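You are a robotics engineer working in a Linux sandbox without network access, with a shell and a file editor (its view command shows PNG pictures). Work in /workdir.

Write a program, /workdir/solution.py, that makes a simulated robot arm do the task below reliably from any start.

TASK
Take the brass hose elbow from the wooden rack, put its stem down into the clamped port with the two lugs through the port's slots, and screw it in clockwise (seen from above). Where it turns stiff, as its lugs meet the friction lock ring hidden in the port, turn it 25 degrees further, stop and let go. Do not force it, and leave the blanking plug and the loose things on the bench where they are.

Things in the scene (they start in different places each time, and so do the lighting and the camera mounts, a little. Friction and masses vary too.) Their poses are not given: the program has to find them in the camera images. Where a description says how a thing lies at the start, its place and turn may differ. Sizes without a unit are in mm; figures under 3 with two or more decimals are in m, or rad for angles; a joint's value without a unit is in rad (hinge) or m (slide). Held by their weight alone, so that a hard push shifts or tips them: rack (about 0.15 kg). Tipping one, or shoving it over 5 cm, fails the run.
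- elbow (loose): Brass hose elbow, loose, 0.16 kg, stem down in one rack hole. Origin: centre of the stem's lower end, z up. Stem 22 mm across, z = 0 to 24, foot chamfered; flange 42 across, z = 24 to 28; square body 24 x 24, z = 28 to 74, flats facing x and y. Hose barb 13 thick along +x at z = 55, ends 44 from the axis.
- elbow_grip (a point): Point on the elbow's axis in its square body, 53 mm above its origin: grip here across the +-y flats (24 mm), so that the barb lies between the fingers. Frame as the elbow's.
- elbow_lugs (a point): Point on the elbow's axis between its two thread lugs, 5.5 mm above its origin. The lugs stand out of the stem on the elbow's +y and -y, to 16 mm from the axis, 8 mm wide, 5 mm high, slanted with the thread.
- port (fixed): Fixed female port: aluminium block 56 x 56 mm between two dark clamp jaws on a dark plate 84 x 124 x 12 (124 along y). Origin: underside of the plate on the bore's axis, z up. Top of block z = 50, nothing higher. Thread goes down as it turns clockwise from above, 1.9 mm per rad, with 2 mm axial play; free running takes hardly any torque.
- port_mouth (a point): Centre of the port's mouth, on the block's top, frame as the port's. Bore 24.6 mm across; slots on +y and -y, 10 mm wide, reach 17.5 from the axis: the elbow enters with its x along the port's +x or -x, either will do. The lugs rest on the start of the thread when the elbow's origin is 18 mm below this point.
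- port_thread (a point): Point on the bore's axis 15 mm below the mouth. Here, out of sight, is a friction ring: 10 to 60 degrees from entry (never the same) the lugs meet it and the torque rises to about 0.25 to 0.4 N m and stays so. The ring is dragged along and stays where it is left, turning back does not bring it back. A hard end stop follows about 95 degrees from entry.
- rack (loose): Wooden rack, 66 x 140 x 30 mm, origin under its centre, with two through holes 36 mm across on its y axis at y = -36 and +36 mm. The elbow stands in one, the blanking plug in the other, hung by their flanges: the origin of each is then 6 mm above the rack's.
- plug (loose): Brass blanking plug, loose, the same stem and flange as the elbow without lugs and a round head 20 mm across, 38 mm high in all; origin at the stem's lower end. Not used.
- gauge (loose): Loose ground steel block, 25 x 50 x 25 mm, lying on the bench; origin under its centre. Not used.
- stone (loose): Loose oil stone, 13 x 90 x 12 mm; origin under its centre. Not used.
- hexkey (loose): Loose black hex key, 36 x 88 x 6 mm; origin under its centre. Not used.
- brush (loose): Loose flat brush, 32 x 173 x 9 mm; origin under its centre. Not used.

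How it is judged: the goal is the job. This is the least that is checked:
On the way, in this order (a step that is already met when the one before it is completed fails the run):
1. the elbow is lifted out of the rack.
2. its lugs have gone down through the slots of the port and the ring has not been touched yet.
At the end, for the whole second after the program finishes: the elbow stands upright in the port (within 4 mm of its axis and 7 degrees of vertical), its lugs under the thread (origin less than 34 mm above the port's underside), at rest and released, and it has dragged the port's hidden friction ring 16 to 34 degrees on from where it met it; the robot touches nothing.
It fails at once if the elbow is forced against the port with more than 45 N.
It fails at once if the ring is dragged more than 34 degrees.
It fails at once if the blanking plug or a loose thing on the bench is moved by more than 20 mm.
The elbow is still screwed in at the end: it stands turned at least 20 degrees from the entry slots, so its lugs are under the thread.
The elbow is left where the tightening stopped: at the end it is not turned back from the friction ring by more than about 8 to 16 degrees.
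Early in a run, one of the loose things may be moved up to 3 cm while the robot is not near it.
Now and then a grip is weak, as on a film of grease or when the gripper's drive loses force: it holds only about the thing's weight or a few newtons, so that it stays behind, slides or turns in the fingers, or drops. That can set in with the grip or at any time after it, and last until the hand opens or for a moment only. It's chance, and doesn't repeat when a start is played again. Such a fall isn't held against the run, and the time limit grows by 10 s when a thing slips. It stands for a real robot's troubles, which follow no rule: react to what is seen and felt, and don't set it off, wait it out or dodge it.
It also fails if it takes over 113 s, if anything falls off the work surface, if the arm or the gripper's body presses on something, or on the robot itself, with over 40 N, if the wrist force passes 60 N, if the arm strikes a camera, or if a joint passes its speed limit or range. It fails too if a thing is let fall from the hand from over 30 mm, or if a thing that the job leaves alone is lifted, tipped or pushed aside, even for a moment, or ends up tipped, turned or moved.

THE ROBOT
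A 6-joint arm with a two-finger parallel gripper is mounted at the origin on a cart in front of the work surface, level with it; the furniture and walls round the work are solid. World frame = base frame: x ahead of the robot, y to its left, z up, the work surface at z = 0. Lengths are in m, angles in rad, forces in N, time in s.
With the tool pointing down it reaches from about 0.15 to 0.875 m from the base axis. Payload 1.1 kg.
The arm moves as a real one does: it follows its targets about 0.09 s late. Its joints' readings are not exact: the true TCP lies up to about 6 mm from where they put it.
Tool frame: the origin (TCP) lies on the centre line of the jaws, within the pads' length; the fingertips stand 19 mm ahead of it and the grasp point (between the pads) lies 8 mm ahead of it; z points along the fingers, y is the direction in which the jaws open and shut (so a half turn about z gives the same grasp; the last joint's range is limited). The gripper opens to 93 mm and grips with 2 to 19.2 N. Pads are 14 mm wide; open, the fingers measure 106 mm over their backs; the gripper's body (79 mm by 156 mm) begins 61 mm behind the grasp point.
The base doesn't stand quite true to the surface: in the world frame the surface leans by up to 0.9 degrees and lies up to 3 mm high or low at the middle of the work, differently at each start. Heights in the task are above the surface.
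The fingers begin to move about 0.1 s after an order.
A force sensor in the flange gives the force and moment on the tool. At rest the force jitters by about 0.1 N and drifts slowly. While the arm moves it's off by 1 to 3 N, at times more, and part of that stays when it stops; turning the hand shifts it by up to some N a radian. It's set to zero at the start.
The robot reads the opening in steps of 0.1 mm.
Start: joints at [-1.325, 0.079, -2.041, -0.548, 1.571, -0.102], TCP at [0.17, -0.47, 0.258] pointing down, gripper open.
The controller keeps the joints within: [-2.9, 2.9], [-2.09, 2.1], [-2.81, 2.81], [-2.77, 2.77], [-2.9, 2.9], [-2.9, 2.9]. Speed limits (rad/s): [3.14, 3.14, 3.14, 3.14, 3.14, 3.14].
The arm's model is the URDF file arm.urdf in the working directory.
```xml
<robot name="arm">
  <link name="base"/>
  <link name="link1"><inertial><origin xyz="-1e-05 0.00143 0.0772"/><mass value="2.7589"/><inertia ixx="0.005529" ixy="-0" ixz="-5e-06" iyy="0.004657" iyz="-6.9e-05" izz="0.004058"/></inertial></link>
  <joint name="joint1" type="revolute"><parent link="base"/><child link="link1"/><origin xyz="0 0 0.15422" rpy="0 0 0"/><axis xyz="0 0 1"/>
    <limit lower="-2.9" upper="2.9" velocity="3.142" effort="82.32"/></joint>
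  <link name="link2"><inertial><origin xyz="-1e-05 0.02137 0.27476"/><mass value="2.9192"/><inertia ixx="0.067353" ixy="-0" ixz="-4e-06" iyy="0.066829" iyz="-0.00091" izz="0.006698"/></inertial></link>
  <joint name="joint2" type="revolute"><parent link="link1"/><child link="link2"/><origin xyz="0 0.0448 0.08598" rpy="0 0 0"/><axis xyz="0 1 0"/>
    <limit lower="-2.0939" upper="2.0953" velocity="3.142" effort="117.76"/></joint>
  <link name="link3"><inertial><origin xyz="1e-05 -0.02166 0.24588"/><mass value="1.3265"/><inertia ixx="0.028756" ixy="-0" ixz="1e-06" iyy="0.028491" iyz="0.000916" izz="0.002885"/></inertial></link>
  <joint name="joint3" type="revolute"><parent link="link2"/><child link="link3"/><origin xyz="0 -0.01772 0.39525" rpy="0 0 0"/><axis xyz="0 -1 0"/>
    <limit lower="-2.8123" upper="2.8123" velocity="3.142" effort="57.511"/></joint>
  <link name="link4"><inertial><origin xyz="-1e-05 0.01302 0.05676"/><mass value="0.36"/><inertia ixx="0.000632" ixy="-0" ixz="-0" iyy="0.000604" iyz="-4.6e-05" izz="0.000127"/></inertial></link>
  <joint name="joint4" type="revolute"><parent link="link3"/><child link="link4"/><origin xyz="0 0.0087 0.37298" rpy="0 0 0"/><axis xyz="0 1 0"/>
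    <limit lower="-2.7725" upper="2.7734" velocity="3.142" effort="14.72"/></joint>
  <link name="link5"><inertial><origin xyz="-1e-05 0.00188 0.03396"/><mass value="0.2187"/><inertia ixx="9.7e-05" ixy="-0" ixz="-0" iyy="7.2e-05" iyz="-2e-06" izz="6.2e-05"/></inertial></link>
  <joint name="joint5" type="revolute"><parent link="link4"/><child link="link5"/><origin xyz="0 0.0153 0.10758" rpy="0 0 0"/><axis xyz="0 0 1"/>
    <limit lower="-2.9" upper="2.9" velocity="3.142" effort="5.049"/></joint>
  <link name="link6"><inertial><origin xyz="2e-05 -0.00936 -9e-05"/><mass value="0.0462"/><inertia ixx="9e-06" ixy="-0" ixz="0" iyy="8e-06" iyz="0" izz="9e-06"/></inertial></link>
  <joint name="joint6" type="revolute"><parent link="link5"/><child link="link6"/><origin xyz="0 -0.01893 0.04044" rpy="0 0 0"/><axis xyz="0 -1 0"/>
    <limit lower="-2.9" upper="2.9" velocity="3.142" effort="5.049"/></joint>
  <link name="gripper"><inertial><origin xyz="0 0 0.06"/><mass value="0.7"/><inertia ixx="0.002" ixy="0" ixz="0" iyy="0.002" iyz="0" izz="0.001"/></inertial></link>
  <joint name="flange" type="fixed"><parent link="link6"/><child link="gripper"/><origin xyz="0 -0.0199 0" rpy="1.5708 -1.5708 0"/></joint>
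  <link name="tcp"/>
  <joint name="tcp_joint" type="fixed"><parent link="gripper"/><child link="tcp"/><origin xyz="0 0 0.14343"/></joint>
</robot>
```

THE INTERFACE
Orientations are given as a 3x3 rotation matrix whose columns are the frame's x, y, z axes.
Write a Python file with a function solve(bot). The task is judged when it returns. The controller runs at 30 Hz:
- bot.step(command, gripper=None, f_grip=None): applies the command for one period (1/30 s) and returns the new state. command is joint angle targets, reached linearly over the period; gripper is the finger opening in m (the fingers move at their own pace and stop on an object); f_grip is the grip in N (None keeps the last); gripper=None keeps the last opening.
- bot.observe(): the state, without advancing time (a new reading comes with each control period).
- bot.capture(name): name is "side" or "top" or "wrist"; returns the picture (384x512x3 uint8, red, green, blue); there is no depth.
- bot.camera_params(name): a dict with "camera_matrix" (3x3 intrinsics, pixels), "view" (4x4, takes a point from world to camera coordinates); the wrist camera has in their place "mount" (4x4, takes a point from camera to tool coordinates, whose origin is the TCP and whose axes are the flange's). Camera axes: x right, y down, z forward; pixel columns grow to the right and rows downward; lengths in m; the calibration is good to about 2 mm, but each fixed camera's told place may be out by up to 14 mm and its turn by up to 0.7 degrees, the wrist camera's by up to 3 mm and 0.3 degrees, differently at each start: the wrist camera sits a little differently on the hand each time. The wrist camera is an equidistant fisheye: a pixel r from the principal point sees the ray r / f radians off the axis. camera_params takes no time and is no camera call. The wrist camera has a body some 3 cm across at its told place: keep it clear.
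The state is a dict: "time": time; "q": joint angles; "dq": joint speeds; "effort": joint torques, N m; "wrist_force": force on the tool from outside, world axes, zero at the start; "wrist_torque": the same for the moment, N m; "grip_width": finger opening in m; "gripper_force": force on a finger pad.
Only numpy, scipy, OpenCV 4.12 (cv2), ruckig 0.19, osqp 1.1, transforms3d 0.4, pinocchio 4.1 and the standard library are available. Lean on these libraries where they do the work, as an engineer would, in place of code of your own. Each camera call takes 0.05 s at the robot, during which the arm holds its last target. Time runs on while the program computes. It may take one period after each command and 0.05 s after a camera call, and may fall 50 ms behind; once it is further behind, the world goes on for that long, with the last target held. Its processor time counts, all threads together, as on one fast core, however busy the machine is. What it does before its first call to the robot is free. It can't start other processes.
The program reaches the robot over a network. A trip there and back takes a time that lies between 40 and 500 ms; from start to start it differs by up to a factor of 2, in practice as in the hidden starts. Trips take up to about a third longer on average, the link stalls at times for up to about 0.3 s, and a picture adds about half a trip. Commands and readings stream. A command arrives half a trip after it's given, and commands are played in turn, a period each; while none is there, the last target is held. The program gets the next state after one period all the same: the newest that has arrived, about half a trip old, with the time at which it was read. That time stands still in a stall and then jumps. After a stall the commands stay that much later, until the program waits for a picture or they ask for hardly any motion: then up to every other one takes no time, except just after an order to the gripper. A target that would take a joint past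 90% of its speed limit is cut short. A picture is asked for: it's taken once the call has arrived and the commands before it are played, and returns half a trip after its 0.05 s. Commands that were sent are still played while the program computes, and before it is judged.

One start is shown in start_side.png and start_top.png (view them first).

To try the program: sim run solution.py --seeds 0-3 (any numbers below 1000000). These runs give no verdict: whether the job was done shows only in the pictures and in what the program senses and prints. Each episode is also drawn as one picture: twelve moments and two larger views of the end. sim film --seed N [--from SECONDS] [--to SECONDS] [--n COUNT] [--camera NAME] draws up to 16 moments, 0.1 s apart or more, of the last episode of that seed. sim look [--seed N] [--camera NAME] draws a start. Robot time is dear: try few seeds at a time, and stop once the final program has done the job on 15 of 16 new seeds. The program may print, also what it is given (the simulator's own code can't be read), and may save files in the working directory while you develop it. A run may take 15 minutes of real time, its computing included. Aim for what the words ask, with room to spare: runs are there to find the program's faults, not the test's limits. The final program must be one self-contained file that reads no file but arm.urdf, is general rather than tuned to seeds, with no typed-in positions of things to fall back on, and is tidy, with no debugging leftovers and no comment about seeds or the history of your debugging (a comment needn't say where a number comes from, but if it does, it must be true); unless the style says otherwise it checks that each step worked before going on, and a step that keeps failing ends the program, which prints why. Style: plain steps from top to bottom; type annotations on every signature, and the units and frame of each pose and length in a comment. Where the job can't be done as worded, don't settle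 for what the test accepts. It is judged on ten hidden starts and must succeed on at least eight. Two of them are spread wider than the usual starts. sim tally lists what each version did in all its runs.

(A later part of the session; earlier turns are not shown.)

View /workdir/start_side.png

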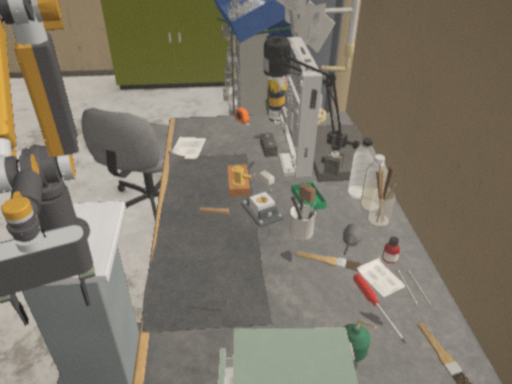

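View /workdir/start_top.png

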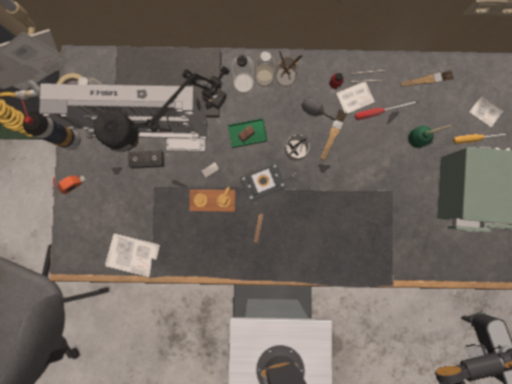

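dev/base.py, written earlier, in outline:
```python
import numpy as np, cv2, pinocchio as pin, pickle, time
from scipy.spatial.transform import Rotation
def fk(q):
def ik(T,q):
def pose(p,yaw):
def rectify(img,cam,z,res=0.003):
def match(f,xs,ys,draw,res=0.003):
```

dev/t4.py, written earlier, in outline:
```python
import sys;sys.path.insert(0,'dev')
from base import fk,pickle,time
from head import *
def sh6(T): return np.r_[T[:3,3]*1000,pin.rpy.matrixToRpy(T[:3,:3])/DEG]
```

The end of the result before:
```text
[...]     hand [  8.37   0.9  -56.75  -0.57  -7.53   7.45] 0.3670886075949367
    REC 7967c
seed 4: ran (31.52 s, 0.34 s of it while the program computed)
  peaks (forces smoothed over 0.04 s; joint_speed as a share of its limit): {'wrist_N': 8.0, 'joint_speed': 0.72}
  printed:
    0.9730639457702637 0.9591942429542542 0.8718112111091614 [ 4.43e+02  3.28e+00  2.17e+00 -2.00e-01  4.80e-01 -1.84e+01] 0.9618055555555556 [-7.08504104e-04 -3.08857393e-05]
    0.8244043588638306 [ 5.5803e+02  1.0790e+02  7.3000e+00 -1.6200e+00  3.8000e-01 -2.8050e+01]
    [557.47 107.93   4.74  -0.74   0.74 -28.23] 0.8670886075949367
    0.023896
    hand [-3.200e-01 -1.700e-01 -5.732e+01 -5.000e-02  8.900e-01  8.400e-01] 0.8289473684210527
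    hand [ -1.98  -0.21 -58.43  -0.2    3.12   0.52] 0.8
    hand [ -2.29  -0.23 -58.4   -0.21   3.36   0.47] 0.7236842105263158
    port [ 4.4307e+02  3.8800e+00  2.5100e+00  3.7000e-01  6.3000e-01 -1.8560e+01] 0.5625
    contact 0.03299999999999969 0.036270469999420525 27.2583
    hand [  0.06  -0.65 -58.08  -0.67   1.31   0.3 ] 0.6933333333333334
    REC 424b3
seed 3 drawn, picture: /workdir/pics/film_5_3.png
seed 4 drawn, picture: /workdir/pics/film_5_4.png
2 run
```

```bash
cd /workdir; cat > dev/show.py <<'E'
import sys;sys.path.insert(0,'dev')
from base import *
np.set_printoptions(precision=2,suppress=True,linewidth=200,floatmode='fixed',sign=' ')
log,views=pickle.load(open(f'dev/r_{sys.argv[1]}.pkl','rb'))
if len(sys.argv)>3:
    for q,k,s in log[::int(sys.argv[4])]:
        if float(sys.argv[2])<=s['time']<=float(sys.argv[3]):
            C,T=fk(q),fk(s['q']);y=lambda T:np.degrees(np.arctan2(T[1,0],T[0,0]))
            print(f"{s['time']:.2f} cz{C[2,3]*1e3:.1f} cy{y(C):.1f}",T[:3,3]*1e3,f"{y(T):.1f}",s['wrist_force'],s['wrist_torque'],f"w{s['grip_width']*1e3:.1f} g{s['gripper_force']:.1f}")
else:
    ims=[cv2.putText(v['image'][...,::-1].copy(),f'{t:.1f}',(5,20),0,.6,(0,0,255),2) for t,w,v in views][int(sys.argv[2]):][:12]
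    while len(ims)%3:ims.append(0*ims[0])
    cv2.imwrite('dev/m.png',np.vstack([np.hstack(ims[i:i+3]) for i in range(0,len(ims),3)]))
E
python dev/show.py 7967c 21 41 5; echo; python dev/show.py 424b3 14 30 5; python dev/show.py 7967c -7
```

View /workdir/dev/m.png

```text
21.20 cz110.5 cy4.4 [ 503.74   10.43  110.00] 4.4 [-1.57  0.22 -2.02] [ 0.01  0.03  0.00] w23.9 g19.2
21.38 cz110.5 cy4.4 [ 503.81   10.40  110.27] 4.4 [-1.96 -0.28 -1.86] [ 0.01  0.03 -0.00] w23.9 g19.2
21.54 cz109.7 cy4.4 [ 503.83   10.41  110.34] 4.4 [-2.08 -0.13 -2.07] [ 0.02  0.03  0.00] w23.9 g19.2
21.71 cz108.9 cy4.4 [ 503.83   10.42  110.36] 4.4 [-1.72 -0.06 -2.02] [-0.00  0.04  0.01] w23.9 g19.2
21.88 cz108.0 cy4.4 [ 504.05   10.39  110.56] 4.4 [-1.56  0.12 -1.90] [ 0.01  0.02 -0.00] w23.9 g19.2
22.02 cz107.2 cy4.4 [ 504.38   10.37  110.57] 4.4 [-1.99  0.19 -2.20] [ 0.01  0.02  0.00] w23.9 g19.2
22.18 cz106.4 cy4.4 [ 504.37   10.38  109.34] 4.4 [-1.87 -0.18 -1.92] [ 0.02  0.04  0.00] w23.9 g19.2
22.36 cz105.5 cy4.4 [ 504.44   10.36  108.11] 4.4 [-2.32  0.47 -1.59] [ 0.02  0.01 -0.00] w23.9 g19.2
22.54 cz104.7 cy4.4 [ 504.58   10.35  107.17] 4.4 [-1.95  0.17 -1.45] [-0.00  0.04 -0.01] w23.9 g19.2
22.68 cz103.9 cy4.4 [ 504.55   10.35  106.42] 4.4 [-2.02 -0.23 -1.43] [-0.00  0.03  0.00] w23.9 g19.2
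22.85 cz103.0 cy4.4 [ 504.27   10.38  105.37] 4.4 [-1.58  0.40 -1.86] [ 0.01  0.02  0.01] w23.9 g19.2
23.02 cz102.2 cy4.4 [ 504.18   10.40  104.47] 4.4 [-1.12 -0.02 -2.07] [ 0.01  0.01 -0.00] w23.9 g19.2
23.18 cz101.4 cy4.4 [ 504.14   10.39  103.64] 4.4 [-1.51  0.27 -1.32] [ 0.01  0.02 -0.00] w23.9 g19.2
23.37 cz100.5 cy4.4 [ 504.14   10.40  102.71] 4.4 [-1.32 -0.11 -1.59] [ 0.01  0.00  0.01] w23.9 g19.2
23.54 cz99.7 cy4.4 [ 504.15   10.52  101.93] 4.5 [-1.63  0.20 -2.14] [ 0.00  0.04  0.01] w23.9 g19.2
23.67 cz98.9 cy4.4 [ 504.12   10.54  101.27] 4.5 [-1.82  0.12 -1.93] [ 0.01  0.06  0.01] w23.9 g19.2
23.86 cz98.0 cy4.4 [ 504.30   10.51  100.58] 4.5 [-3.01  0.72  0.45] [ 0.00  0.27  0.01] w23.9 g19.2
24.03 cz97.2 cy4.4 [ 503.92   10.56   99.21] 4.4 [-2.23  0.37 -1.63] [ 0.00  0.16 -0.01] w23.9 g19.2
24.20 cz96.4 cy4.4 [ 503.97   10.54   98.43] 4.4 [-2.72  0.18 -1.66] [ 0.00  0.23 -0.00] w23.9 g19.2
24.38 cz95.5 cy4.4 [ 503.99   10.54   97.59] 4.4 [-3.05  0.29 -1.43] [-0.01  0.30  0.02] w23.9 g19.2
24.52 cz94.7 cy4.4 [ 504.00   10.54   96.85] 4.4 [-3.28 -0.03 -1.41] [-0.01  0.34  0.01] w23.9 g19.2
24.70 cz93.9 cy4.4 [ 504.05   10.53   95.99] 4.4 [-2.94 -0.27 -1.42] [-0.02  0.35  0.00] w23.9 g19.2
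24.87 cz93.0 cy4.4 [ 504.11   10.52   95.20] 4.4 [-3.47  0.24 -1.71] [-0.01  0.38  0.02] w23.9 g19.2
25.03 cz92.2 cy4.4 [ 504.17   10.51   94.41] 4.4 [-3.27  0.49 -1.47] [-0.01  0.38  0.02] w23.9 g19.2
25.20 cz91.4 cy4.4 [ 504.21   10.51   93.61] 4.4 [-3.79  0.41 -1.27] [-0.00  0.40  0.03] w23.9 g19.2
25.35 cz90.5 cy4.4 [ 504.24   10.51   92.87] 4.4 [-3.53 -0.03 -1.38] [-0.00  0.40  0.03] w23.9 g19.2
25.52 cz89.7 cy4.4 [ 504.22   10.51   92.05] 4.4 [-3.75 -0.01 -1.22] [-0.01  0.43  0.02] w23.9 g19.2
25.69 cz88.9 cy4.4 [ 504.28   10.49   91.30] 4.4 [-4.10 -0.56 -0.56] [-0.04  0.57  0.01] w23.9 g19.2
25.88 cz88.0 cy4.4 [ 504.16   10.52   90.12] 4.4 [-3.98 -0.01 -1.07] [-0.02  0.47 -0.00] w23.9 g19.2
26.04 cz87.2 cy4.4 [ 504.20   10.51   89.33] 4.4 [-3.83 -0.05 -1.77] [-0.01  0.46  0.01] w23.9 g19.2
26.21 cz86.4 cy4.4 [ 504.30   10.50   88.54] 4.4 [-3.50  0.24 -1.85] [-0.01  0.42 -0.02] w23.9 g19.2
26.37 cz85.5 cy4.4 [ 504.32   10.51   87.80] 4.4 [-3.43  0.07 -2.01] [ 0.00  0.38 -0.03] w23.9 g19.2
26.52 cz84.7 cy4.4 [ 504.36   10.50   87.06] 4.4 [-3.53  0.16 -2.04] [-0.01  0.36 -0.02] w23.9 g19.2
26.69 cz84.5 cy4.4 [ 504.70   10.49   86.88] 4.4 [-7.01  1.15  5.62] [ 0.08  1.18 -0.05] w23.9 g19.2
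26.88 cz87.6 cy4.4 [ 505.30   10.53   86.84] 4.4 [-7.33  1.35  8.95] [ 0.18  1.18 -0.07] w23.9 g19.2
27.03 cz87.9 cy4.4 [ 505.81   10.56   86.77] 4.4 [-7.21  1.56 11.92] [ 0.24  1.17 -0.06] w23.9 g19.2
27.20 cz87.9 cy4.4 [ 505.72   10.55   86.79] 4.4 [-4.94  0.93  7.20] [ 0.14  0.54 -0.02] w23.9 g19.2
27.36 cz87.9 cy4.4 [ 504.58   10.63   87.06] 4.4 [ 0.48 -0.05 -3.01] [ 0.02 -0.50 -0.03] w23.9 g19.2
27.53 cz87.9 cy4.4 [ 504.49   10.64   87.39] 4.4 [ 1.09  0.15 -3.36] [ 0.04 -0.71 -0.05] w23.9 g19.2
27.70 cz87.9 cy4.4 [ 504.52   10.60   87.79] 4.4 [ 1.49 -0.07 -3.41] [ 0.07 -0.71 -0.05] w23.9 g19.2
27.87 cz87.9 cy4.4 [ 504.50   10.57   87.95] 4.4 [ 1.45 -0.02 -3.45] [ 0.08 -0.72 -0.06] w23.9 g19.2
28.02 cz87.9 cy4.4 [ 504.50   10.54   88.02] 4.4 [ 1.33  0.00 -3.39] [ 0.10 -0.73 -0.04] w23.9 g19.2
28.79 cz87.9 cy3.6 [ 504.49   10.51   88.05] 4.4 [ 1.64  0.27 -3.38] [ 0.14 -0.78 -0.05] w23.9 g19.2
28.96 cz87.8 cy1.6 [ 504.49   10.52   88.04] 4.4 [ 1.85  0.42 -3.17] [ 0.15 -0.77 -0.05] w23.9 g19.2
29.12 cz87.7 cy-0.4 [ 504.49   10.51   88.07] 4.4 [ 1.87  0.18 -3.25] [ 0.14 -0.76 -0.05] w23.9 g19.2
29.30 cz87.7 cy-2.4 [ 504.32   10.41   87.95] 2.8 [ 0.67  0.30 -1.28] [ 0.06 -0.55 -0.04] w23.9 g19.2
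29.46 cz87.6 cy-4.4 [ 504.07   10.35   87.79] 0.9 [ 0.31  0.27 -1.69] [-0.04 -0.40 -0.02] w23.9 g19.2
29.63 cz87.5 cy-6.4 [ 503.96   10.35   87.70] -1.2 [ 0.33  0.00 -2.45] [-0.05 -0.34 -0.01] w23.9 g19.2
29.79 cz87.5 cy-8.4 [ 503.96   10.36   87.72] -3.1 [-0.07  0.09 -2.41] [-0.09 -0.33  0.00] w23.9 g19.2
29.95 cz87.4 cy-10.4 [ 504.02   10.48   87.75] -5.0 [ 0.02 -0.13 -1.69] [-0.06 -0.22  0.00] w23.9 g19.2
30.12 cz87.3 cy-12.4 [ 504.06   10.53   87.79] -7.0 [-0.64 -0.24 -1.67] [-0.03 -0.10 -0.00] w23.9 g19.2
30.29 cz87.3 cy-14.4 [ 504.05   10.54   87.51] -9.0 [-1.51 -0.33 -2.54] [-0.02 -0.10  0.01] w23.9 g19.2
30.46 cz87.2 cy-16.4 [ 504.03   10.54   87.28] -11.0 [-0.78 -0.61 -2.27] [-0.02 -0.08  0.00] w23.9 g19.2
30.62 cz87.1 cy-18.4 [ 504.03   10.53   87.16] -13.0 [-0.84 -0.30 -1.68] [-0.05 -0.07  0.01] w23.9 g19.2
30.78 cz87.1 cy-20.4 [ 504.06   10.53   87.12] -14.9 [-0.58  0.22 -1.51] [-0.05 -0.07  0.01] w23.9 g19.2
30.97 cz87.0 cy-22.4 [ 504.09   10.52   87.07] -17.1 [-0.75  0.13 -1.54] [-0.07 -0.08 -0.01] w23.9 g19.2
31.13 cz86.9 cy-24.4 [ 504.10   10.52   86.99] -19.1 [-0.35 -0.15 -1.36] [-0.08 -0.11 -0.01] w23.9 g19.2
31.29 cz86.9 cy-26.4 [ 504.10   10.52   86.94] -21.0 [-0.42  0.34 -2.05] [-0.06 -0.09  0.01] w23.9 g19.2
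31.44 cz86.8 cy-28.4 [ 504.09   10.52   86.86] -22.8 [ 0.10 -0.12 -1.95] [-0.06 -0.09  0.00] w23.9 g19.2
31.62 cz86.7 cy-30.4 [ 504.13   10.53   86.80] -25.0 [-0.78  0.34 -2.00] [-0.01 -0.02 -0.00] w23.9 g19.2
31.80 cz86.7 cy-32.4 [ 504.15   10.56   86.72] -27.1 [-1.21  0.26 -2.16] [ 0.01  0.01 -0.01] w23.9 g19.2
31.97 cz86.6 cy-34.4 [ 504.18   10.57   86.69] -29.1 [-0.74  0.32 -2.30] [ 0.01  0.02  0.00] w23.9 g19.2
32.13 cz86.5 cy-36.4 [ 504.19   10.56   86.63] -31.1 [-0.87 -0.18 -1.56] [ 0.01  0.03 -0.01] w23.9 g19.2
32.30 cz86.5 cy-38.4 [ 504.22   10.56   86.59] -33.1 [-1.00  0.50 -1.79] [ 0.01  0.02 -0.01] w23.9 g19.2
32.44 cz86.4 cy-40.4 [ 504.39   10.55   86.67] -34.7 [-1.26  0.28 -1.58] [ 0.01  0.01 -0.00] w23.9 g19.2
32.61 cz86.3 cy-42.4 [ 504.40   10.55   86.60] -36.7 [-0.62 -0.49 -2.15] [ 0.01  0.01 -0.00] w23.9 g19.2
32.77 cz86.3 cy-44.4 [ 504.40   10.54   86.53] -38.6 [-0.58  0.53 -1.70] [ 0.01  0.02 -0.01] w23.9 g19.2
32.95 cz86.2 cy-46.4 [ 504.40   10.55   86.46] -40.8 [-0.63 -0.31 -1.64] [ 0.01  0.01 -0.00] w23.9 g19.2
33.12 cz86.2 cy-48.4 [ 504.41   10.53   86.39] -42.8 [-0.87  0.55 -1.29] [ 0.01  0.01 -0.00] w23.9 g19.2
33.30 cz86.1 cy-50.4 [ 504.47   10.42   86.38] -45.0 [-0.10 -0.06 -1.70] [-0.07 -0.04  0.00] w23.9 g19.2
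33.46 cz86.0 cy-52.4 [ 504.54   10.21   86.38] -46.9 [ 0.24 -1.08 -2.04] [-0.18 -0.12  0.01] w23.9 g19.2
33.62 cz86.0 cy-54.4 [ 504.57    9.98   86.37] -49.0 [ 1.00 -1.56 -2.29] [-0.41 -0.22  0.04] w23.9 g19.2
33.79 cz85.9 cy-56.4 [ 504.61    9.93   86.34] -50.9 [ 1.03 -2.11 -1.84] [-0.53 -0.25  0.23] w23.9 g19.2
33.97 cz85.8 cy-58.4 [ 504.63    9.93   86.32] -53.0 [ 0.80 -2.16 -0.49] [-0.56 -0.19  0.36] w23.9 g19.2
34.12 cz85.8 cy-60.4 [ 504.65    9.95   86.29] -54.9 [ 0.49 -3.60  0.52] [-0.65 -0.10  0.34] w23.9 g19.2
34.30 cz85.7 cy-62.4 [ 504.66    9.97   86.25] -57.0 [ 0.19 -3.60  1.47] [-0.76  0.01  0.35] w23.9 g19.2
34.47 cz85.6 cy-64.4 [ 504.67   10.00   86.18] -59.1 [-0.61 -3.50  2.17] [-0.82  0.08  0.34] w23.9 g19.2
34.62 cz85.6 cy-66.4 [ 504.67   10.01   86.09] -60.9 [-0.17 -4.03  2.34] [-0.90  0.11  0.35] w23.9 g19.2
34.77 cz85.5 cy-68.4 [ 504.67   10.06   85.97] -62.8 [-0.25 -4.27  2.57] [-0.93  0.07  0.35] w23.9 g19.2
34.96 cz85.4 cy-70.4 [ 504.68   10.07   85.88] -65.0 [ 0.17 -4.26  2.54] [-0.97 -0.02  0.35] w23.9 g19.2
35.10 cz85.4 cy-72.4 [ 504.67   10.09   85.80] -66.7 [-0.13 -4.55  2.74] [-1.00 -0.04  0.34] w23.9 g19.2
35.28 cz85.3 cy-74.4 [ 504.62   10.27   85.60] -68.9 [ 0.89 -4.26 -0.11] [-0.98 -0.33  0.30] w23.9 g19.2
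35.46 cz85.3 cy-75.2 [ 504.61   10.39   85.49] -70.9 [ 0.91 -4.73  0.99] [-1.05 -0.24  0.35] w23.9 g19.3
35.61 cz85.3 cy-75.2 [ 504.61   10.41   85.47] -72.7 [ 0.64 -4.97  1.47] [-1.01 -0.18  0.35] w23.9 g19.3
35.78 cz85.3 cy-75.2 [ 504.57   10.40   85.46] -74.8 [ 1.47 -5.25  2.05] [-1.04 -0.24  0.35] w23.9 g19.3
35.95 cz85.3 cy-75.2 [ 504.56   10.41   85.46] -75.2 [ 1.56 -4.95  2.12] [-1.04 -0.26  0.34] w23.9 g19.3
36.12 cz85.3 cy-75.2 [ 504.55   10.43   85.47] -75.2 [ 1.77 -4.83  2.19] [-1.07 -0.29  0.34] w23.9 g19.3
36.29 cz85.3 cy-75.2 [ 504.54   10.47   85.45] -75.2 [ 1.21 -5.35  2.13] [-1.12 -0.28  0.33] w23.9 g19.3
37.01 cz85.3 cy-75.2 [ 504.54   10.46   85.46] -75.2 [ 1.53 -5.27  2.19] [-1.12 -0.30  0.34] w23.9 g19.3
37.17 cz85.3 cy-75.2 [ 504.53   10.47   85.45] -75.2 [ 1.50 -5.09  2.13] [-1.12 -0.29  0.33] w23.9 g19.3
37.34 cz85.3 cy-75.2 [ 504.55   10.47   85.47] -75.2 [ 1.39 -5.38  2.18] [-1.12 -0.29  0.33] w23.9 g19.3
37.50 cz85.3 cy-75.2 [ 503.09   12.40   84.11] -75.2 [ 0.74 -0.09 -0.10] [-0.01 -0.00  0.01] w44.0 g0.0
37.67 cz85.3 cy-75.2 [ 502.98   12.13   83.99] -75.1 [ 0.58 -0.23 -0.30] [-0.01 -0.01 -0.00] w49.9 g0.0
37.85 cz85.3 cy-75.2 [ 502.95   11.88   83.99] -75.1 [ 0.24 -0.55 -0.29] [-0.01  0.01  0.01] w50.0 g0.0
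38.00 cz85.3 cy-75.2 [ 502.95   11.80   83.99] -75.1 [-0.03 -0.13 -0.35] [ 0.01  0.01  0.01] w50.0 g0.0
38.17 cz85.3 cy-75.2 [ 502.92   11.73   83.98] -75.0 [-0.03 -0.34 -0.65] [ 0.01  0.01 -0.00] w50.0 g0.0
38.34 cz85.3 cy-75.2 [ 502.94   11.71   83.99] -75.0 [-0.07 -0.39 -0.30] [ 0.00  0.01 -0.01] w50.0 g0.0
38.50 cz85.3 cy-75.2 [ 502.93   11.69   83.98] -75.0 [ 0.18 -0.29 -0.34] [ 0.01  0.01 -0.00] w50.0 g0.0
38.68 cz85.3 cy-75.2 [ 502.94   11.69   84.00] -75.0 [-0.10 -0.34 -0.28] [ 0.00 -0.00  0.00] w50.0 g0.0
38.84 cz85.3 cy-75.2 [ 502.94   11.68   84.00] -75.0 [ 0.03 -0.51 -0.43] [-0.00  0.01  0.01] w50.0 g0.0
39.00 cz85.3 cy-75.2 [ 502.95   11.67   84.00] -75.0 [-0.00 -0.49 -0.30] [-0.00  0.01  0.00] w50.0 g0.0
39.18 cz85.3 cy-75.2 [ 502.94   11.67   84.00] -75.0 [ 0.22 -0.49 -0.21] [-0.01  0.02  0.00] w50.0 g0.0
39.94 cz86.2 cy-75.2 [ 502.94   11.67   84.00] -75.0 [-0.02 -0.40 -0.28] [ 0.01  0.01  0.01] w50.0 g0.0
40.09 cz108.3 cy-75.2 [ 502.95   11.68   84.01] -75.0 [ 0.08 -0.39  0.00] [-0.01  0.00  0.00] w50.0 g0.0
40.28 cz139.1 cy-75.2 [ 502.95   11.67   84.01] -75.0 [-0.13 -0.37 -0.08] [ 0.01  0.00 -0.00] w50.0 g0.0
40.43 cz145.3 cy-75.2 [ 501.32   11.82   86.98] -75.0 [-0.04 -0.14 -1.91] [-0.01  0.00 -0.00] w50.0 g0.0
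40.62 cz145.3 cy-75.2 [ 502.15   11.74  119.43] -75.0 [-2.33 -0.44 -0.55] [-0.00  0.01 -0.00] w50.0 g0.0

14.15 cz112.3 cy-28.1 [ 559.34  111.23  111.62] -27.7 [ 2.82 -0.96  0.20] [-0.04 -0.09  0.02] w93.1 g0.0
14.30 cz112.3 cy-28.1 [ 559.77  110.93  111.88] -28.0 [ 2.39 -0.96 -0.21] [-0.01 -0.07  0.03] w74.7 g0.0
14.46 cz112.3 cy-28.1 [ 559.87  110.59  111.89] -28.0 [ 2.48 -1.22  0.33] [-0.01 -0.09  0.01] w51.2 g0.0
14.62 cz112.3 cy-28.1 [ 559.95  110.33  111.93] -28.0 [ 2.52 -0.95  0.42] [-0.01 -0.09  0.02] w50.0 g0.0
15.56 cz112.1 cy-28.1 [ 560.08  110.21  112.29] -28.1 [ 2.52 -1.24  0.16] [-0.02 -0.08  0.02] w50.0 g0.0
15.71 cz96.9 cy-28.1 [ 560.07  110.19  112.30] -28.1 [ 2.44 -1.22  0.25] [-0.02 -0.09  0.02] w50.0 g0.0
15.88 cz69.6 cy-28.2 [ 560.08  110.19  112.30] -28.1 [ 2.34 -1.47  0.42] [-0.03 -0.08  0.02] w50.0 g0.0
15.98 cz63.7 cy-28.2 [ 560.07  110.21  112.27] -28.1 [ 2.59 -1.14  0.34] [-0.02 -0.09  0.01] w50.0 g0.0
16.23 cz63.7 cy-28.2 [ 562.02  110.05  105.77] -28.1 [ 2.01 -0.79  1.25] [-0.01 -0.08  0.02] w50.0 g0.0
16.39 cz63.7 cy-28.2 [ 559.78  108.94   83.24] -28.2 [ 2.49 -1.00  0.92] [-0.03 -0.09  0.03] w50.0 g0.0
16.53 cz63.7 cy-28.2 [ 558.89  108.21   66.94] -28.2 [ 2.63 -2.24 -0.69] [-0.04 -0.10  0.01] w50.0 g0.0
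16.73 cz63.7 cy-28.2 [ 558.62  108.14   63.65] -28.2 [ 2.69 -1.63  0.30] [-0.05 -0.09  0.01] w50.0 g0.0
16.88 cz63.7 cy-28.2 [ 558.61  108.16   63.63] -28.2 [ 2.65 -1.64  0.35] [-0.04 -0.08  0.02] w50.0 g0.0
17.06 cz63.7 cy-28.2 [ 558.62  108.15   63.64] -28.2 [ 2.39 -1.64  0.23] [-0.04 -0.09  0.02] w50.0 g0.0
17.23 cz63.7 cy-28.2 [ 558.61  108.17   63.64] -28.2 [ 2.40 -1.51  0.23] [-0.05 -0.08  0.02] w50.0 g0.0
17.38 cz63.7 cy-28.2 [ 558.62  108.18   63.65] -28.2 [ 2.41 -1.30  0.45] [-0.04 -0.08  0.02] w50.0 g0.0
17.52 cz63.7 cy-28.2 [ 558.44  108.15   63.53] -28.2 [ 2.67 -1.40  0.17] [-0.04 -0.09  0.01] w48.8 g0.0
17.73 cz63.7 cy-28.2 [ 558.45  108.16   63.54] -28.2 [ 2.54 -1.55  0.47] [-0.03 -0.09  0.03] w23.9 g19.2
17.89 cz63.7 cy-28.2 [ 558.48  108.19   63.57] -28.2 [ 3.19 -1.10 -0.09] [ 0.00 -0.16  0.01] w23.9 g19.2
18.04 cz63.7 cy-28.2 [ 558.47  108.19   63.58] -28.2 [ 3.08 -1.47 -0.24] [-0.00 -0.15  0.03] w23.9 g19.2
18.23 cz63.7 cy-28.2 [ 558.46  108.19   63.56] -28.2 [ 3.15 -1.46 -0.17] [-0.00 -0.14  0.02] w23.9 g19.2
19.12 cz66.6 cy-28.2 [ 558.45  108.20   63.57] -28.2 [ 3.05 -1.49 -0.21] [ 0.00 -0.15  0.01] w23.9 g19.2
19.30 cz94.9 cy-28.2 [ 558.46  108.19   63.57] -28.2 [ 3.06 -1.50 -0.38] [ 0.01 -0.14  0.02] w23.9 g19.2
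19.41 cz127.5 cy-28.2 [ 558.46  108.20   63.57] -28.2 [ 3.13 -1.50 -0.29] [ 0.00 -0.13  0.02] w23.9 g19.2
19.63 cz133.7 cy-28.2 [ 558.29  108.17   63.70] -28.2 [ 2.96 -1.83 -1.17] [-0.04 -0.10  0.02] w23.9 g19.2
19.78 cz133.7 cy-28.2 [ 556.71  108.04   73.74] -28.2 [ 2.11 -0.39 -3.58] [ 0.05 -0.19  0.02] w23.9 g19.2
20.69 cz133.8 cy-28.1 [ 558.42  108.18  133.69] -28.2 [ 2.79 -1.25 -1.65] [-0.02 -0.10  0.03] w23.9 g19.2
20.88 cz134.1 cy-26.5 [ 558.49  108.17  133.71] -28.2 [ 2.45 -1.18 -1.63] [-0.02 -0.07  0.03] w23.9 g19.2
21.04 cz134.9 cy-23.3 [ 558.50  108.16  133.71] -28.2 [ 2.27 -1.15 -1.43] [-0.03 -0.09  0.03] w23.9 g19.2
21.20 cz135.6 cy-20.1 [ 558.51  108.15  133.72] -28.2 [ 2.68 -1.21 -1.48] [-0.03 -0.11  0.02] w23.9 g19.2
21.38 cz136.0 cy-18.5 [ 546.70   98.41  132.52] -27.0 [ 4.16 -0.82 -0.33] [ 0.02 -0.14  0.01] w23.9 g19.2
21.54 cz134.8 cy-18.4 [ 517.70   71.40  133.48] -24.5 [ 2.14 -0.39 -1.95] [ 0.02 -0.14  0.01] w23.9 g19.2
21.68 cz118.4 cy-18.4 [ 491.39   46.71  134.66] -22.4 [ 3.75  0.03 -1.21] [ 0.05 -0.19  0.01] w23.9 g19.2
21.88 cz115.0 cy-18.4 [ 455.15   13.40  135.35] -19.4 [ 1.68 -2.25 -1.89] [-0.09 -0.03  0.03] w23.9 g19.2
22.06 cz115.0 cy-18.4 [ 444.77    3.49  136.03] -18.5 [ 3.40 -1.04 -1.46] [-0.04 -0.09  0.01] w23.9 g19.2
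22.94 cz115.0 cy-18.4 [ 444.04    3.38  114.77] -18.4 [ 3.32 -1.83 -1.62] [-0.04 -0.10  0.03] w23.9 g19.2
23.12 cz114.7 cy-18.4 [ 444.10    3.30  114.97] -18.4 [ 3.20 -1.46 -1.44] [-0.03 -0.10  0.03] w23.9 g19.2
23.26 cz113.8 cy-18.4 [ 444.01    3.30  115.01] -18.4 [ 2.91 -1.81 -0.96] [-0.05 -0.09  0.02] w23.9 g19.2
23.46 cz113.0 cy-18.4 [ 443.96    3.32  114.99] -18.4 [ 2.81 -1.88 -1.07] [-0.05 -0.09  0.03] w23.9 g19.2
23.62 cz112.2 cy-18.4 [ 444.04    3.31  115.06] -18.4 [ 2.93 -1.67 -1.69] [-0.04 -0.10  0.03] w23.9 g19.2
23.76 cz111.3 cy-18.4 [ 444.25    3.29  115.22] -18.4 [ 2.62 -1.77 -1.15] [-0.06 -0.08  0.03] w23.9 g19.2
23.96 cz110.5 cy-18.4 [ 444.11    3.31  113.83] -18.4 [ 2.85 -1.86 -1.49] [-0.04 -0.09  0.02] w23.9 g19.2
24.12 cz109.7 cy-18.4 [ 444.01    3.33  112.74] -18.4 [ 3.17 -1.40 -1.17] [-0.04 -0.09  0.03] w23.9 g19.2
24.28 cz108.8 cy-18.4 [ 443.99    3.33  111.89] -18.4 [ 3.00 -1.51 -1.26] [-0.03 -0.09  0.03] w23.9 g19.2
24.46 cz108.0 cy-18.4 [ 443.96    3.33  110.95] -18.4 [ 3.23 -1.28 -1.56] [-0.04 -0.09  0.04] w23.9 g19.2
24.62 cz107.2 cy-18.4 [ 443.96    3.33  110.11] -18.4 [ 3.25 -1.10 -1.49] [-0.03 -0.11  0.03] w23.9 g19.2
24.76 cz106.3 cy-18.4 [ 443.95    3.34  109.44] -18.4 [ 3.73 -1.24 -1.17] [-0.04 -0.12  0.01] w23.9 g19.2
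24.93 cz105.5 cy-18.4 [ 443.93    3.32  108.60] -18.4 [ 3.01 -1.61 -1.46] [-0.03 -0.10  0.03] w23.9 g19.2
25.12 cz104.7 cy-18.4 [ 444.03    3.32  107.74] -18.4 [ 3.14 -1.40 -0.84] [-0.04 -0.07  0.03] w23.9 g19.2
25.28 cz103.8 cy-18.4 [ 444.21    3.28  107.04] -18.4 [ 3.57 -1.34 -1.06] [-0.08 -0.21  0.04] w23.9 g19.2
25.44 cz103.0 cy-18.4 [ 444.39    3.28  106.46] -18.4 [ 3.28 -1.85  0.55] [-0.05 -0.17  0.03] w23.9 g19.2
25.61 cz102.2 cy-18.4 [ 444.39    3.14  105.53] -18.4 [ 5.22 -2.12 -1.10] [-0.18 -0.51  0.01] w23.9 g19.2
25.74 cz101.3 cy-18.4 [ 444.37    3.12  104.85] -18.4 [ 5.37 -2.35 -0.93] [-0.20 -0.59  0.01] w23.9 g19.2
25.95 cz100.5 cy-18.4 [ 444.33    3.11  103.85] -18.4 [ 6.08 -2.46 -0.23] [-0.24 -0.71 -0.00] w23.9 g19.2
26.12 cz99.7 cy-18.4 [ 444.29    3.11  103.01] -18.4 [ 6.41 -2.30 -0.27] [-0.26 -0.80  0.01] w23.9 g19.2
26.28 cz98.8 cy-18.4 [ 444.20    3.11  102.08] -18.4 [ 6.96 -2.61 -1.29] [-0.31 -0.91  0.02] w23.9 g19.2
26.46 cz98.0 cy-18.4 [ 444.12    3.13  101.16] -18.4 [ 6.53 -2.66 -1.02] [-0.32 -0.91  0.03] w23.9 g19.2
26.62 cz97.2 cy-18.4 [ 444.05    3.12  100.29] -18.4 [ 7.02 -2.83 -0.29] [-0.32 -0.93  0.03] w23.9 g19.2
26.77 cz96.3 cy-18.4 [ 444.01    3.12   99.58] -18.4 [ 7.14 -2.74 -0.73] [-0.32 -0.94  0.05] w23.9 g19.2
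26.96 cz95.5 cy-18.4 [ 443.97    3.14   98.59] -18.4 [ 6.87 -2.53 -0.32] [-0.33 -0.95  0.06] w23.9 g19.2
27.12 cz94.7 cy-18.4 [ 444.00    3.13   97.84] -18.4 [ 6.96 -2.53  0.26] [-0.33 -0.95  0.06] w23.9 g19.2
27.29 cz94.1 cy-18.4 [ 444.11    3.12   97.14] -18.4 [ 6.21 -2.48  2.89] [-0.27 -0.73  0.06] w23.9 g19.2
27.46 cz97.4 cy-18.4 [ 444.05    3.12   96.08] -18.4 [ 7.96 -3.13 -0.36] [-0.40 -1.14  0.00] w23.9 g19.2
27.61 cz98.3 cy-18.4 [ 444.01    3.13   95.27] -18.4 [ 7.55 -3.28 -0.60] [-0.41 -1.17  0.00] w23.9 g19.2
27.79 cz98.3 cy-18.4 [ 443.89    3.14   94.24] -18.4 [ 8.19 -3.39 -1.10] [-0.41 -1.16 -0.03] w23.9 g19.2
27.96 cz98.3 cy-18.4 [ 443.16    3.31   94.24] -18.4 [ 7.96 -2.66 -2.83] [-0.31 -1.20 -0.03] w23.9 g19.2
28.09 cz98.3 cy-18.4 [ 442.20    3.44   95.51] -18.4 [ 7.62 -2.45 -6.82] [-0.28 -1.18 -0.02] w23.9 g19.2
28.23 cz98.3 cy-18.4 [ 442.54    3.39   96.66] -18.4 [ 5.95 -2.72 -2.28] [-0.27 -0.70  0.04] w23.9 g19.2
28.42 cz98.3 cy-18.4 [ 442.64    3.39   97.22] -18.4 [ 5.40 -2.51 -1.85] [-0.19 -0.50  0.04] w23.9 g19.2
28.62 cz98.3 cy-18.4 [ 442.79    3.39   97.50] -18.4 [ 3.72 -2.28 -1.93] [-0.14 -0.25  0.05] w23.9 g19.2
28.78 cz98.3 cy-18.4 [ 442.95    3.38   97.63] -18.4 [ 3.08 -1.71 -1.97] [-0.06 -0.07  0.04] w23.9 g19.2
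28.93 cz98.3 cy-18.4 [ 443.16    3.53   97.81] -18.4 [ 1.86 -1.57 -1.09] [-0.03  0.11  0.04] w23.9 g19.2
29.12 cz98.3 cy-18.4 [ 443.27    3.56   97.87] -18.4 [ 1.60 -1.20 -1.43] [ 0.01  0.21  0.04] w23.9 g19.2
```

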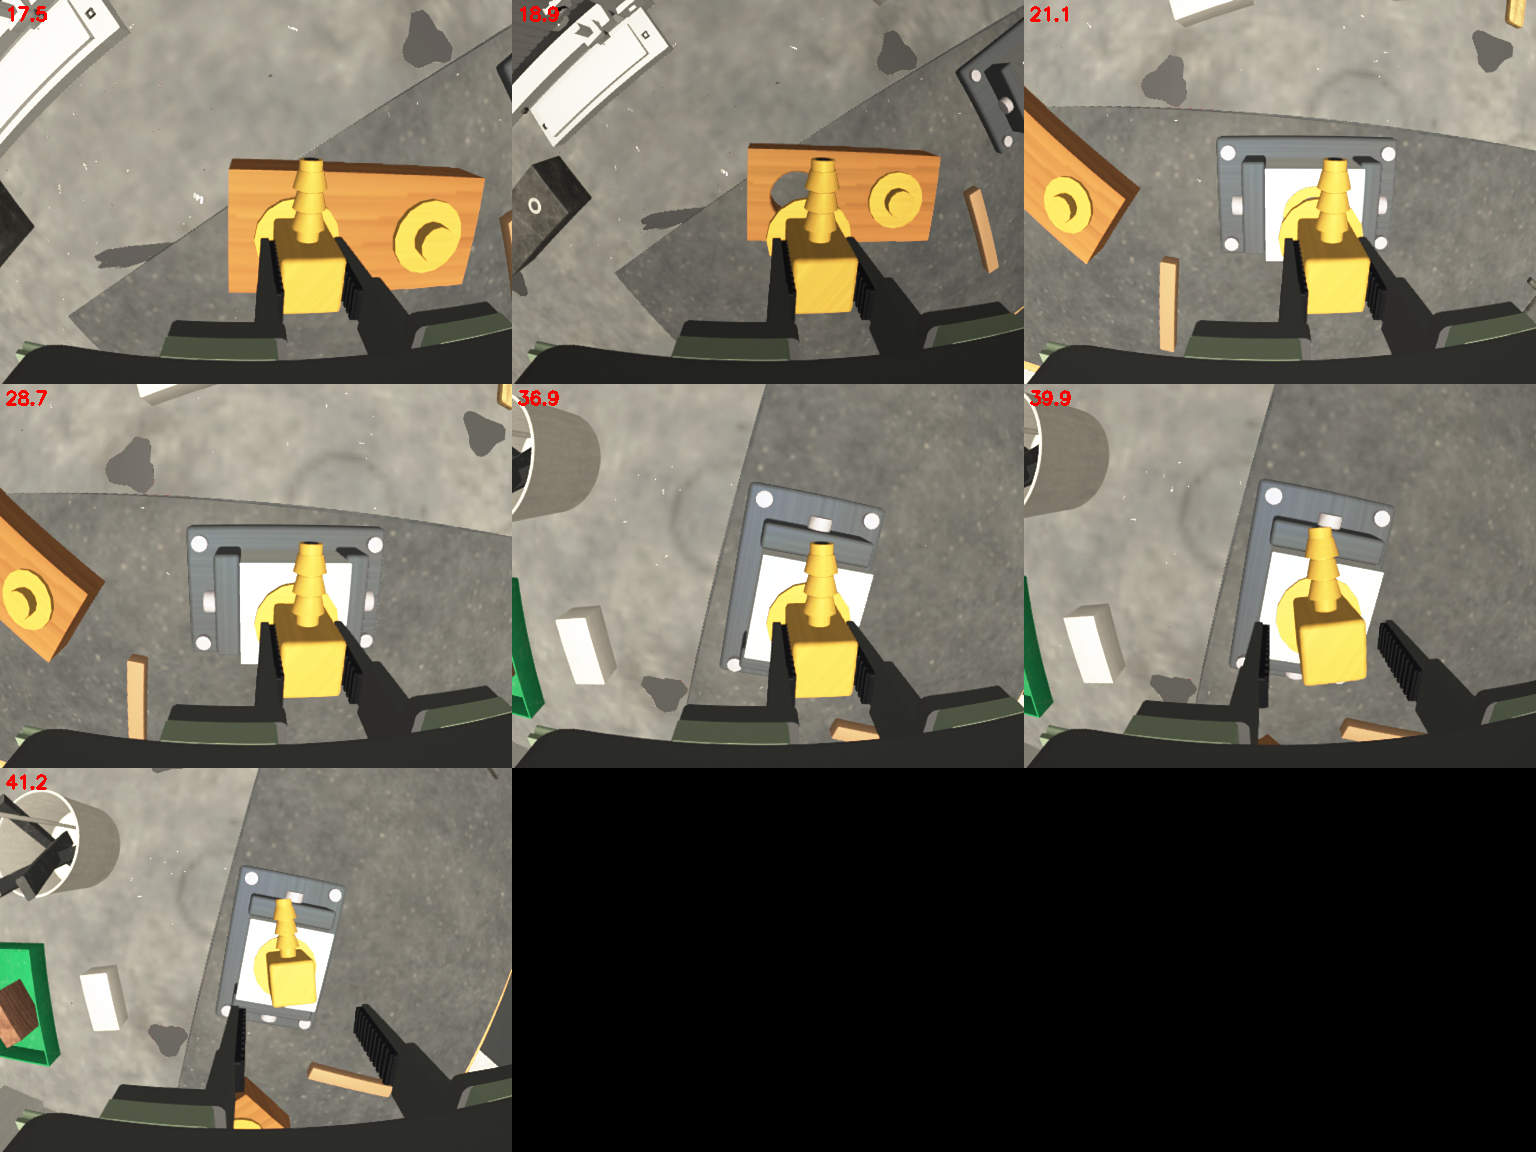

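```bash
cd /workdir; cat > dev/t6.py <<'E'
import sys;sys.path.insert(0,'dev')
from t4 import *
log,views=pickle.load(open(f'dev/r_7967c.pkl','rb'))
V=[View(**v) for t,w,v in views];sl=np.array([5*MM]*3+[.7*DEG]*2+[5*DEG]);s2=np.array([5*MM]*3+[5*DEG]*3)
port=pose(.50527,.01087,-.00248,4.44*DEG);out=[]
for v in V[-3:]:
    P=fit([v],PORT,port,sl);T,s=search(v,ELBOW,port[:3,3]+[0,0,.03],.015);G=fit([v],ELBOW,T,s2);print(sh6(P.frame),P.support,s,sh6(inv(P.frame)@G.frame),G.support);out.append(draw(v,ELBOW,G.frame,100))
cv2.imwrite('dev/m.png',np.hstack(out)[...,::-1])
E
python dev/t6.py; python dev/show.py 7967c 37.3 37.7 1; sim film --seed 3 --from 37.2 --to 37.9 --n 6 --camera wrist
```

View /workdir/dev/m.png

View /workdir/pics/film_5_3.png

```text
[505.8   10.72  -2.34   0.04  -1.18   4.32] 0.4479166666666667 0.5106676816940308 [-0.44  1.36 30.05  1.89  0.54 11.47] 0.7402597402597403
[504.8   11.5   -2.94   0.76  -0.21   4.46] 0.46875 0.4811066687107086 [ -0.96   0.49  30.47  -0.31   5.56 -73.62] 0.72
[506.45  10.17  -0.94   0.19  -0.9    4.35] 0.625 0.3653261661529541 [ 14.85 -11.11  32.86  -2.68  -4.61 -89.93] 0.4024390243902439
37.31 cz85.3 cy-75.2 [ 504.56   10.46   85.48] -75.2 [ 1.63 -5.20  2.24] [-1.13 -0.29  0.33] w23.9 g19.3
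37.34 cz85.3 cy-75.2 [ 504.55   10.47   85.47] -75.2 [ 1.39 -5.38  2.18] [-1.12 -0.29  0.33] w23.9 g19.3
37.38 cz85.3 cy-75.2 [ 504.55   10.47   85.47] -75.2 [ 1.59 -5.25  2.08] [-1.13 -0.29  0.34] w23.9 g19.3
37.41 cz85.3 cy-75.2 [ 504.25   11.71   85.16] -75.3 [ 1.21  1.89 -0.03] [ 0.12  0.01 -0.01] w26.0 g0.0
37.44 cz85.3 cy-75.2 [ 503.65   12.17   84.63] -75.2 [ 0.33 -0.61  0.09] [ 0.00  0.01 -0.01] w32.0 g0.0
37.47 cz85.3 cy-75.2 [ 503.32   12.36   84.33] -75.2 [ 1.25 -0.52  0.04] [ 0.00  0.02  0.00] w37.9 g0.0
37.50 cz85.3 cy-75.2 [ 503.09   12.40   84.11] -75.2 [ 0.74 -0.09 -0.10] [-0.01 -0.00  0.01] w44.0 g0.0
37.55 cz85.3 cy-75.2 [ 503.01   12.37   84.01] -75.2 [ 0.88 -0.44 -0.33] [-0.00  0.00  0.01] w47.9 g0.0
37.57 cz85.3 cy-75.2 [ 503.00   12.34   84.00] -75.1 [ 0.35 -0.22 -0.12] [ 0.00 -0.00  0.00] w48.5 g0.0
37.59 cz85.3 cy-75.2 [ 502.99   12.28   84.01] -75.1 [ 0.55 -0.33 -0.24] [-0.01  0.01  0.00] w49.2 g0.0
37.64 cz85.3 cy-75.2 [ 502.97   12.19   83.99] -75.1 [ 0.79 -0.17 -0.19] [-0.01  0.00 -0.00] w49.6 g0.0
37.67 cz85.3 cy-75.2 [ 502.98   12.13   83.99] -75.1 [ 0.58 -0.23 -0.30] [-0.01 -0.01 -0.00] w49.9 g0.0
37.69 cz85.3 cy-75.2 [ 502.96   12.10   83.99] -75.1 [ 0.28 -0.24 -0.36] [-0.01  0.00  0.01] w49.9 g0.0
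picture: /workdir/pics/part_0_3.png
```

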